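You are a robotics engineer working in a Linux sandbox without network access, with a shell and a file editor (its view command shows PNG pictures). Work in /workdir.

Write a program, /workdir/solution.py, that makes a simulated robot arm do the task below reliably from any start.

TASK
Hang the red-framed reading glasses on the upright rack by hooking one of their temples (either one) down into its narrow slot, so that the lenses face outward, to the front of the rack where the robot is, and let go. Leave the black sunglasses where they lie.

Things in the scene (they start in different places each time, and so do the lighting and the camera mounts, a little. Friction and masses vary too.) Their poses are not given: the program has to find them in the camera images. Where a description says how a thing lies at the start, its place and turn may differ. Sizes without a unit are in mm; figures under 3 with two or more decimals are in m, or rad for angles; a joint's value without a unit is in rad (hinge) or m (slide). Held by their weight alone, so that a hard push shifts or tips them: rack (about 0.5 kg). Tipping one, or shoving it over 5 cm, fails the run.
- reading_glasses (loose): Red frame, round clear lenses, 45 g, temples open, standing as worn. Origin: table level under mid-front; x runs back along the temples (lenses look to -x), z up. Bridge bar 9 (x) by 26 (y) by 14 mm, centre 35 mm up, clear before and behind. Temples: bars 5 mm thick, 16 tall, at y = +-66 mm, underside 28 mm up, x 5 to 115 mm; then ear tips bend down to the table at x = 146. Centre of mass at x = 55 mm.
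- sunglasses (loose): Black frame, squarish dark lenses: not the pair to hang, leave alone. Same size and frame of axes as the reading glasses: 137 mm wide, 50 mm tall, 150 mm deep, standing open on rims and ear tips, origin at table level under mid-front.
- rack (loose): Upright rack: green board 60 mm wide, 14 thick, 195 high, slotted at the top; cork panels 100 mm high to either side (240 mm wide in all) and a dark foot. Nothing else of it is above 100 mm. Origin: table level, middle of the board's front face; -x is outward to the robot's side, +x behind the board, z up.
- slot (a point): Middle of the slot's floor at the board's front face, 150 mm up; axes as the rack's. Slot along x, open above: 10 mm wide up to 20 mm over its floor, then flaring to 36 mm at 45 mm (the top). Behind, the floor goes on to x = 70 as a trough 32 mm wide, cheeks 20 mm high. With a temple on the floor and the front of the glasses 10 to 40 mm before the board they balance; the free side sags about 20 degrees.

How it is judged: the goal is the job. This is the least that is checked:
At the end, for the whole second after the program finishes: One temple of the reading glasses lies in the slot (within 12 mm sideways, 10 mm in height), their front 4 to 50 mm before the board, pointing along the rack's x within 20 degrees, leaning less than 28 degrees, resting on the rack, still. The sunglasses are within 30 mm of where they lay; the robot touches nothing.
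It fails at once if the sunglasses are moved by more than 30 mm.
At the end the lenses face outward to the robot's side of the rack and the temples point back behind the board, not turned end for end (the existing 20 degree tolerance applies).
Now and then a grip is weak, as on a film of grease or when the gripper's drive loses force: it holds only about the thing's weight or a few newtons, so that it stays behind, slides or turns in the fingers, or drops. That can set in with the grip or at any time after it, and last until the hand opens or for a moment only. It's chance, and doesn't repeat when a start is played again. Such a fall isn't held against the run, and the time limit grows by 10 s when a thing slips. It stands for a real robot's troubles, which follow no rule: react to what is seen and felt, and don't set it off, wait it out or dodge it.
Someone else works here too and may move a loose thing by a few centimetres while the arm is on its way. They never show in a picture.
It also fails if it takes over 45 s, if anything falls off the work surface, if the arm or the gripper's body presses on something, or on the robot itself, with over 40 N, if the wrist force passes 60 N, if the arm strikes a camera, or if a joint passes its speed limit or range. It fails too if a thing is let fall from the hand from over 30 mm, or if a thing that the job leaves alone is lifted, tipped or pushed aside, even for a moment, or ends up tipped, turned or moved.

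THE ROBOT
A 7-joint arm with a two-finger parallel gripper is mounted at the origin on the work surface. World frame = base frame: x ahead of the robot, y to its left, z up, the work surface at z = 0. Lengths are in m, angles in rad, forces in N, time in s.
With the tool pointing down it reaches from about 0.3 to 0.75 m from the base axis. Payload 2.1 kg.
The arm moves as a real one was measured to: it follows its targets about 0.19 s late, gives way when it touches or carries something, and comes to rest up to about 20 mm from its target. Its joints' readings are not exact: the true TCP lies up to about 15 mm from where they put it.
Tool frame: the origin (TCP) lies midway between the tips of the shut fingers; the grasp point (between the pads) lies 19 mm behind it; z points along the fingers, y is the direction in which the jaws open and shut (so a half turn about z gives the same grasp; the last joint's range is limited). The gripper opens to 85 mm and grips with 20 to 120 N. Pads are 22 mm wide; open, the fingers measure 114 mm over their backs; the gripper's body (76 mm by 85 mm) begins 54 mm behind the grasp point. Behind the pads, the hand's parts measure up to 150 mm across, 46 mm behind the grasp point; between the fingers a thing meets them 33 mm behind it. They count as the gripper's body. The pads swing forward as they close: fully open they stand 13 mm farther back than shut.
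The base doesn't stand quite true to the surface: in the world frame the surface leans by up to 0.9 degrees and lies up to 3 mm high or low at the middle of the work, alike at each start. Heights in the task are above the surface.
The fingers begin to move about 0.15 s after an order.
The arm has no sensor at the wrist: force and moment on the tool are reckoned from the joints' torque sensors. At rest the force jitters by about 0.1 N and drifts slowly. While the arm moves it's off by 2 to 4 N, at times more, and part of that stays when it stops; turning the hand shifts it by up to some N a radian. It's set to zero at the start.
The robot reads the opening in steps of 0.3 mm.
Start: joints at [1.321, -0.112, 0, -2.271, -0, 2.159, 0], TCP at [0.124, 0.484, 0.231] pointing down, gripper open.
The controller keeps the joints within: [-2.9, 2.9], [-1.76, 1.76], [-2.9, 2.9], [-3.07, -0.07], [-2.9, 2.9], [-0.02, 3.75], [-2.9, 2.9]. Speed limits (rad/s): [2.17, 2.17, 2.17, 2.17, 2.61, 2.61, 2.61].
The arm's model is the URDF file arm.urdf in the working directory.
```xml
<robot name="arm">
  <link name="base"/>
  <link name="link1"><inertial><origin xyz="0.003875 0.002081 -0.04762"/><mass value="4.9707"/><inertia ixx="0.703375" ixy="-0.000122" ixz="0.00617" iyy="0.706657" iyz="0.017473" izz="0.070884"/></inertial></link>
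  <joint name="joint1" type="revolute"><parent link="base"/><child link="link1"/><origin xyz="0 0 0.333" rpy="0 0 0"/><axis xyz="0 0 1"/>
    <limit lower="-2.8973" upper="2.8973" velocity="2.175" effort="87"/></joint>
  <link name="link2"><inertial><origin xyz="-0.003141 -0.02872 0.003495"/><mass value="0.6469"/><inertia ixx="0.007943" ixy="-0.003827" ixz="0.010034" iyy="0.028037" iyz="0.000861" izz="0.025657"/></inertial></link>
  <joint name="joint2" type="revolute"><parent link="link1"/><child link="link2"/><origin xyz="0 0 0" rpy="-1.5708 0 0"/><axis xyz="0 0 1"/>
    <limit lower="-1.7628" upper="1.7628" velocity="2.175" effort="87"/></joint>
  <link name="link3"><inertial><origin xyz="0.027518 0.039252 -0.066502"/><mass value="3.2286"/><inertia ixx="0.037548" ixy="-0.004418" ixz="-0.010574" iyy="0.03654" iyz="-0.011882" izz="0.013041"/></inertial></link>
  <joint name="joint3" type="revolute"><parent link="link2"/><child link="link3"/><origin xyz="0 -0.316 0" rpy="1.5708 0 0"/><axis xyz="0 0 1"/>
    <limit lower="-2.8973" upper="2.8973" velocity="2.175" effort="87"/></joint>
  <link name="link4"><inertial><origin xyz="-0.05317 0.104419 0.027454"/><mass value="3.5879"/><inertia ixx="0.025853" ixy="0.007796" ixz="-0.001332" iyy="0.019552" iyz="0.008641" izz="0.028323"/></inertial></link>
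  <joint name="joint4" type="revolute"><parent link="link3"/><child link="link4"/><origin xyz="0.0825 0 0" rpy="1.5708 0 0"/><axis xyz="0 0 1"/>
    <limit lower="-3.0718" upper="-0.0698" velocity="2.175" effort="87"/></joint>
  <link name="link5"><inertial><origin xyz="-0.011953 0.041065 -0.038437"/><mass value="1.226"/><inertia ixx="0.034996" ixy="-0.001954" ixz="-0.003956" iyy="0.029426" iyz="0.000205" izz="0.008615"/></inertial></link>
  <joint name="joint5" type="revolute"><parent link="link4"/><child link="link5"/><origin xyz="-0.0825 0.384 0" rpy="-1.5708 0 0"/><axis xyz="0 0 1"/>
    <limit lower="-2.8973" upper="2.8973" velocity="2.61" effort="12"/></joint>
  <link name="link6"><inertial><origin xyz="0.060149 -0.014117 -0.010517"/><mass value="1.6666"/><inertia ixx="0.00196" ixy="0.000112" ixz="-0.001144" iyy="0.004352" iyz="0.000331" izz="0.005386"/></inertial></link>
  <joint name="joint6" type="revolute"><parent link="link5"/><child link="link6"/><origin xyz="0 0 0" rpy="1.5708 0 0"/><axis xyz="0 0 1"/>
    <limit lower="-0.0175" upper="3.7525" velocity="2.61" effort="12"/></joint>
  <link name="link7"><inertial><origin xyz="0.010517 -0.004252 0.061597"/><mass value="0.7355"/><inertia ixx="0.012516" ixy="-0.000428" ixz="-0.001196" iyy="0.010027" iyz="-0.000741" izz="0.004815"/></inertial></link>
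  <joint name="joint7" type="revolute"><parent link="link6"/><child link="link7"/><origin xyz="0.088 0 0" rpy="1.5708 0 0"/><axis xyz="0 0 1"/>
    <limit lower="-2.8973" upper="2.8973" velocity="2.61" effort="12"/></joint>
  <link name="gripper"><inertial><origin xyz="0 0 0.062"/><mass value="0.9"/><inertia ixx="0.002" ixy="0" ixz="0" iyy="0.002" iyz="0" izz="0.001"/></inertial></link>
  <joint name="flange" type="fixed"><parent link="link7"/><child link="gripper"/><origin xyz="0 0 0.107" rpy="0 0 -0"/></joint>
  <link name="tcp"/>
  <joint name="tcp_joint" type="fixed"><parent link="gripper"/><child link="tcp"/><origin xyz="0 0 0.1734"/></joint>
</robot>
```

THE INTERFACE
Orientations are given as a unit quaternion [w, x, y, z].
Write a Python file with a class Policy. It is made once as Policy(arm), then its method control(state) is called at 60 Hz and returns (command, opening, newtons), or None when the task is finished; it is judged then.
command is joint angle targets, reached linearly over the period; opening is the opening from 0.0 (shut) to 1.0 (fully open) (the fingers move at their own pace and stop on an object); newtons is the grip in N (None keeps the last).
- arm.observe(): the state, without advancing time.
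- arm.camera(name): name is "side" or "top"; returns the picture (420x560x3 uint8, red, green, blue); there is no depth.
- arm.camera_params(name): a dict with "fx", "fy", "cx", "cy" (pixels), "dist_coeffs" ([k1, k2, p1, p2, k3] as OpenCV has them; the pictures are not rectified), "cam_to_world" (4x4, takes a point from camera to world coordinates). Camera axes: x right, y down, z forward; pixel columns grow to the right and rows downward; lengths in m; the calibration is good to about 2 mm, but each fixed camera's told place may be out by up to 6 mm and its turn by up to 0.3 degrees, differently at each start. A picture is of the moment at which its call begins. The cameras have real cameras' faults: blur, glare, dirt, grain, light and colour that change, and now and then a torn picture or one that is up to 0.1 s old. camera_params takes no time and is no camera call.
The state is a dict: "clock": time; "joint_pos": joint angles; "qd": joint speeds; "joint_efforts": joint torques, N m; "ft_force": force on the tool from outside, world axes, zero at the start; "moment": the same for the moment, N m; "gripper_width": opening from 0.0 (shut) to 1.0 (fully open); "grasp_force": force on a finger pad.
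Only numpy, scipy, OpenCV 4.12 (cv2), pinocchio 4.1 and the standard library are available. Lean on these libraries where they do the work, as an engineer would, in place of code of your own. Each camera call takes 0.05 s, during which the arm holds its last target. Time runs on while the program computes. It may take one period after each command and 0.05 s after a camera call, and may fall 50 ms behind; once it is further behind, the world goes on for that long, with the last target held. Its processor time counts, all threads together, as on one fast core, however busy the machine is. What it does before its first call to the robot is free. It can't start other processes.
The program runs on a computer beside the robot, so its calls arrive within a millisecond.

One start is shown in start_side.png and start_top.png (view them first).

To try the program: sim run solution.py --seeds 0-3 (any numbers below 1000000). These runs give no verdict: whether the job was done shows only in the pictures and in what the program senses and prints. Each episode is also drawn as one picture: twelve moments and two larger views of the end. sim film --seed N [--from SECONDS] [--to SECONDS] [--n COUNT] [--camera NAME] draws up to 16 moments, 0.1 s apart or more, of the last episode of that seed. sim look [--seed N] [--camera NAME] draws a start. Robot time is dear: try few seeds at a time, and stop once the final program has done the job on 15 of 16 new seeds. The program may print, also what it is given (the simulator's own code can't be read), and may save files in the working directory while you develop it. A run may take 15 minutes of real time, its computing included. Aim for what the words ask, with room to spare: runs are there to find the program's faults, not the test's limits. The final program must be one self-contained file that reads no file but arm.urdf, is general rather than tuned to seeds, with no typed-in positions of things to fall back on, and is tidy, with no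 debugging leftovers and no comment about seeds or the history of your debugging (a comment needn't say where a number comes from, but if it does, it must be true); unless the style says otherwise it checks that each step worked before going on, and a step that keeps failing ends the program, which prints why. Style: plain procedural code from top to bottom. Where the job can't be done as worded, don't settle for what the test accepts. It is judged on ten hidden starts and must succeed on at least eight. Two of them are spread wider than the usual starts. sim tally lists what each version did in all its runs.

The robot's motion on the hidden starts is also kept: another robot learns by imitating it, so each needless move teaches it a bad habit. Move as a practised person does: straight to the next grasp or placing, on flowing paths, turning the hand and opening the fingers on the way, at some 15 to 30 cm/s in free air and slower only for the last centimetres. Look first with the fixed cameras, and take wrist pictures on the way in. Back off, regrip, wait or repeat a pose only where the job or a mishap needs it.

View /workdir/start_side.png

View /workdir/start_top.png

```bash
cd /workdir; ls -la; sim --help; sim run --help; sim look --help; sim film --help; nproc; python3 -c "import cv2,pinocchio,scipy;print(cv2.__version__,pinocchio.__version__,scipy.__version__)"; pip list 2>/dev/null
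```

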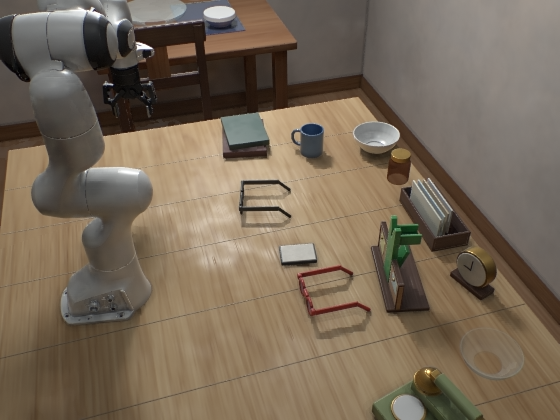

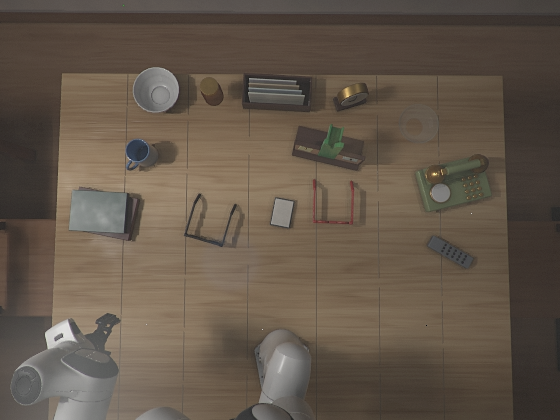

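```text
total 560
drwxr-xr-x  3 agent agent   4096 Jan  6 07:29 .
drwxr-xr-x 23 root  root    4096 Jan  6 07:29 ..
-rw-r--r--  1 agent agent   3563 Jan  1  1970 arm.urdf
drwxr-xr-x  2 agent agent   4096 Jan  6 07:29 pics
-rw-r--r--  1 agent agent 281468 Jan  1  1970 start_side.png
-rw-r--r--  1 agent agent 271149 Jan  1  1970 start_top.png
usage: sim [-h] {run,look,film,tally} ...

positional arguments:
  {run,look,film,tally}

options:
  -h, --help            show this help message and exit
usage: sim run [-h] [--seeds SEEDS] [--film] program

positional arguments:
  program

options:
  -h, --help     show this help message and exit
  --seeds SEEDS
  --film
usage: sim look [-h] [--seed SEED] [--camera CAMERA]

options:
  -h, --help       show this help message and exit
  --seed SEED
  --camera CAMERA
usage: sim film [-h] [--seed SEED] [--from START] [--to STOP] [--n N]
                [--camera CAMERA]

options:
  -h, --help       show this help message and exit
  --seed SEED
  --from START
  --to STOP
  --n N
  --camera CAMERA
4
4.12.0 4.1.0 1.16.1
```

```bash
cd /workdir; cat arm.urdf | head -5; for s in 0 1 2; do sim look --seed $s; done; ls -la pics; sim tally
```

```text
<robot name="arm">
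  <link name="base"/>
  <link name="link1"><inertial><origin xyz="0.003875 0.002081 -0.04762"/><mass value="4.9707"/><inertia ixx="0.703375" ixy="-0.000122" ixz="0.00617" iyy="0.706657" iyz="0.017473" izz="0.070884"/></inertial></link>
  <joint name="joint1" type="revolute"><parent link="base"/><child link="link1"/><origin xyz="0 0 0.333" rpy="0 0 0"/><axis xyz="0 0 1"/>
    <limit lower="-2.8973" upper="2.8973" velocity="2.175" effort="87"/></joint>
picture: /workdir/pics/look_1.png
picture: /workdir/pics/look_2.png
picture: /workdir/pics/look_3.png
total 908
drwxr-xr-x 2 agent agent   4096 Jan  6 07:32 .
drwxr-xr-x 3 agent agent   4096 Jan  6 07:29 ..
-rw-r--r-- 1 agent agent 304429 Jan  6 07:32 look_1.png
-rw-r--r-- 1 agent agent 305165 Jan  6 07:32 look_2.png
-rw-r--r-- 1 agent agent 304543 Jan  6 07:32 look_3.png
no runs yet
```

```bash
cd /workdir; mkdir -p data; cat > probe.py <<'E'
import numpy as np, cv2, pickle, os, time
class Policy:
    def __init__(s, arm):
        s.arm=arm
    def control(s, st):
        a=s.arm
        d={'st':st,'p':{n:a.camera_params(n) for n in('side','top')},'im':{n:[a.camera(n) for _ in range(3)] for n in('side','top')}}
        n=len([f for f in os.listdir('data') if f.startswith('s')])
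        pickle.dump(d,open(f'data/s{n:02d}_{os.getpid()}_{int(time.time())%10000}.pkl','wb'))
        print(st, d['p'])
        return None
E
time sim run probe.py --seeds 0-1; ls data pics; sim tally
```

View /workdir/pics/look_1.png

```text
seed 0: ran (1.6 s)
  peaks (forces smoothed over 0.04 s; joint_speed as a share of its limit): {'wrist_N': 0.04, 'joint_speed': 0.0}
  printed:
    {'clock': 0.0, 'joint_pos': array([ 1.32099505e+00, -1.05988424e-01,  9.81129950e-06, -2.27052852e+00,
           -1.14257672e-07,  2.15920683e+00,  9.44817282e-06]), 'qd': array([-3.18961069e-03, -9.33686202e-04, -2.68064569e-03,  2.58390163e-05,
            1.30229790e-03,  4.31047017e-03,  6.90537068e-04]), 'joint_efforts': array([-2.14149524e-01, -2.69682390e+01, -3.27715429e-01,  2.29222808e+01,
            5.80829089e-01,  2.57827578e+00, -1.67127179e-02]), 'ft_force': array([0., 0., 0.]), 'moment': array([-0.00266024, -0.00172074, -0.00400142]), 'grasp_force': 0.0, 'gripper_width': 1.0002927400468384} {'side': {'fx': 579.4250000000001, 'fy': 579.4250000000001, 'cx': 294.9875, 'cy': 224.90000000000003, 'dist_coeffs': array([0.0486, 0.    , 0.    , 0.    , 0.    ]), 'cam_to_world': array([[ 9.55908179e-01, -1.90866785e-01,  2.23180248e-01,
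             1.47496869e-01],
           [-2.93665234e-01, -6.19909880e-01,  7.27648590e-01,
            -1.10123499e+00],
           [-5.32306761e-04, -7.61105519e-01, -6.48627864e-01,
             1.10129973e+00],
           [ 0.00000000e+00,  0.00000000e+00,  0.00000000e+00,
             1.00000000e+00]])}, 'top': {'fx': 360.955, 'fy': 360.955, 'cx': 279.5, 'cy': 209.5, 'dist_coeffs': array([-0.,  0.,  0.,  0.,  0.]), 'cam_to_world': array([[-0.00730575, -0.99850628,  0.05414641,  0.42685674],
           [-0.99993513,  0.0068216 , -0.00912097,  0.02008455],
           [ 0.00873798, -0.05420954, -0.99849135,  1.24914234],
           [ 0.        ,  0.        ,  0.        ,  1.        ]])}}
seed 1: ran (1.6 s)
  peaks (forces smoothed over 0.04 s; joint_speed as a share of its limit): {'wrist_N': 0.04, 'joint_speed': 0.0}
  printed:
    {'clock': 0.0, 'joint_pos': array([ 1.32100119e+00, -1.05982803e-01,  1.25834445e-06, -2.27053462e+00,
            1.61822763e-06,  2.15922305e+00, -2.67406681e-06]), 'qd': array([-0.00272289,  0.00025163,  0.00340869,  0.00278696,  0.00170294,
            0.0018878 ,  0.00160494]), 'joint_efforts': array([-2.12743802e-01, -2.69577791e+01, -3.22686969e-01,  2.29347322e+01,
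            5.90146643e-01,  2.58229312e+00, -1.68764919e-02]), 'ft_force': array([0., 0., 0.]), 'moment': array([ 0.00394864, -0.00903432,  0.00267289]), 'grasp_force': 0.0, 'gripper_width': 1.0002927400468384} {'side': {'fx': 579.4250000000001, 'fy': 579.4250000000001, 'cx': 294.9875, 'cy': 224.90000000000003, 'dist_coeffs': array([0.0486, 0.    , 0.    , 0.    , 0.    ]), 'cam_to_world': array([[ 0.9481824 , -0.22783346,  0.22145442,  0.14719568],
           [-0.31649482, -0.61596844,  0.7213972 , -1.08681239],
           [-0.02794949, -0.7541053 , -0.65615854,  1.11562774],
           [ 0.        ,  0.        ,  0.        ,  1.        ]])}, 'top': {'fx': 360.955, 'fy': 360.955, 'cx': 279.5, 'cy': 209.5, 'dist_coeffs': array([-0.,  0.,  0.,  0.,  0.]), 'cam_to_world': array([[-0.02014081, -0.99773892,  0.06412016,  0.4095447 ],
           [-0.99978703,  0.01981053, -0.00578273,  0.03079467],
           [ 0.0044994 , -0.06422297, -0.99792543,  1.27029238],
           [ 0.        ,  0.        ,  0.        ,  1.        ]])}}
2 run
data:
s00_1086_764.pkl
s01_1087_765.pkl

pics:
look_1.png
look_2.png
look_3.png
version 1, probe.py: 2 runs, on seeds 0-1; peak wrist force 0 N, highest fall 0 mm, largest shift of a thing to be left alone 0 mm
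The program as it stands hasn't run.

real	0m15.650s
user	0m0.093s
sys	0m0.009s
```

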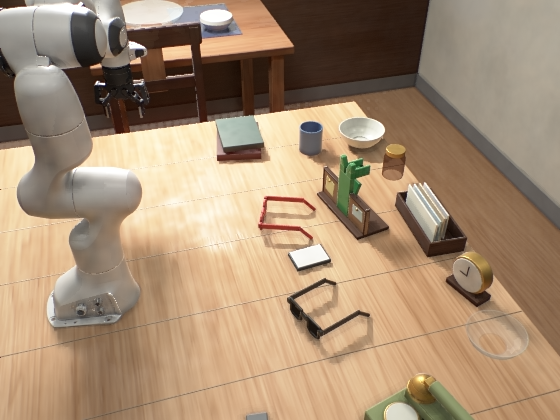

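```bash
cd /workdir; sed -i '/print(st/d' probe.py; sim run probe.py --seeds 2-15 | grep -c ran; cat > mont.py <<'E'
import pickle,glob,cv2,numpy as np
fs=sorted(glob.glob('data/s*.pkl'))
for cam,box in(('top',(140,80,420,290)),('side',(180,120,460,370))):
    ims=[]
    for f in fs:
        d=pickle.load(open(f,'rb')); im=d['im'][cam][0][box[1]:box[3],box[0]:box[2],::-1]
        ims.append(cv2.resize(im,None,fx=1.5,fy=1.5,interpolation=cv2.INTER_CUBIC))
    cv2.imwrite(f'pics/m_{cam}.png',np.vstack([np.hstack(ims[i:i+4]) for i in range(0,16,4)]))
E
python3 mont.py; ls data
```

View /workdir/pics/m_top.png

View /workdir/pics/m_side.png

```text
14
s00_1086_764.pkl
s01_1087_765.pkl
s02_1725_788.pkl
s03_1728_791.pkl
s04_1729_791.pkl
s05_1726_792.pkl
s06_2908_803.pkl
s07_2947_807.pkl
s08_2944_808.pkl
s09_2950_809.pkl
s10_3846_818.pkl
s11_4160_821.pkl
s12_4163_822.pkl
s13_4167_824.pkl
s14_5190_832.pkl
s15_5376_834.pkl
```

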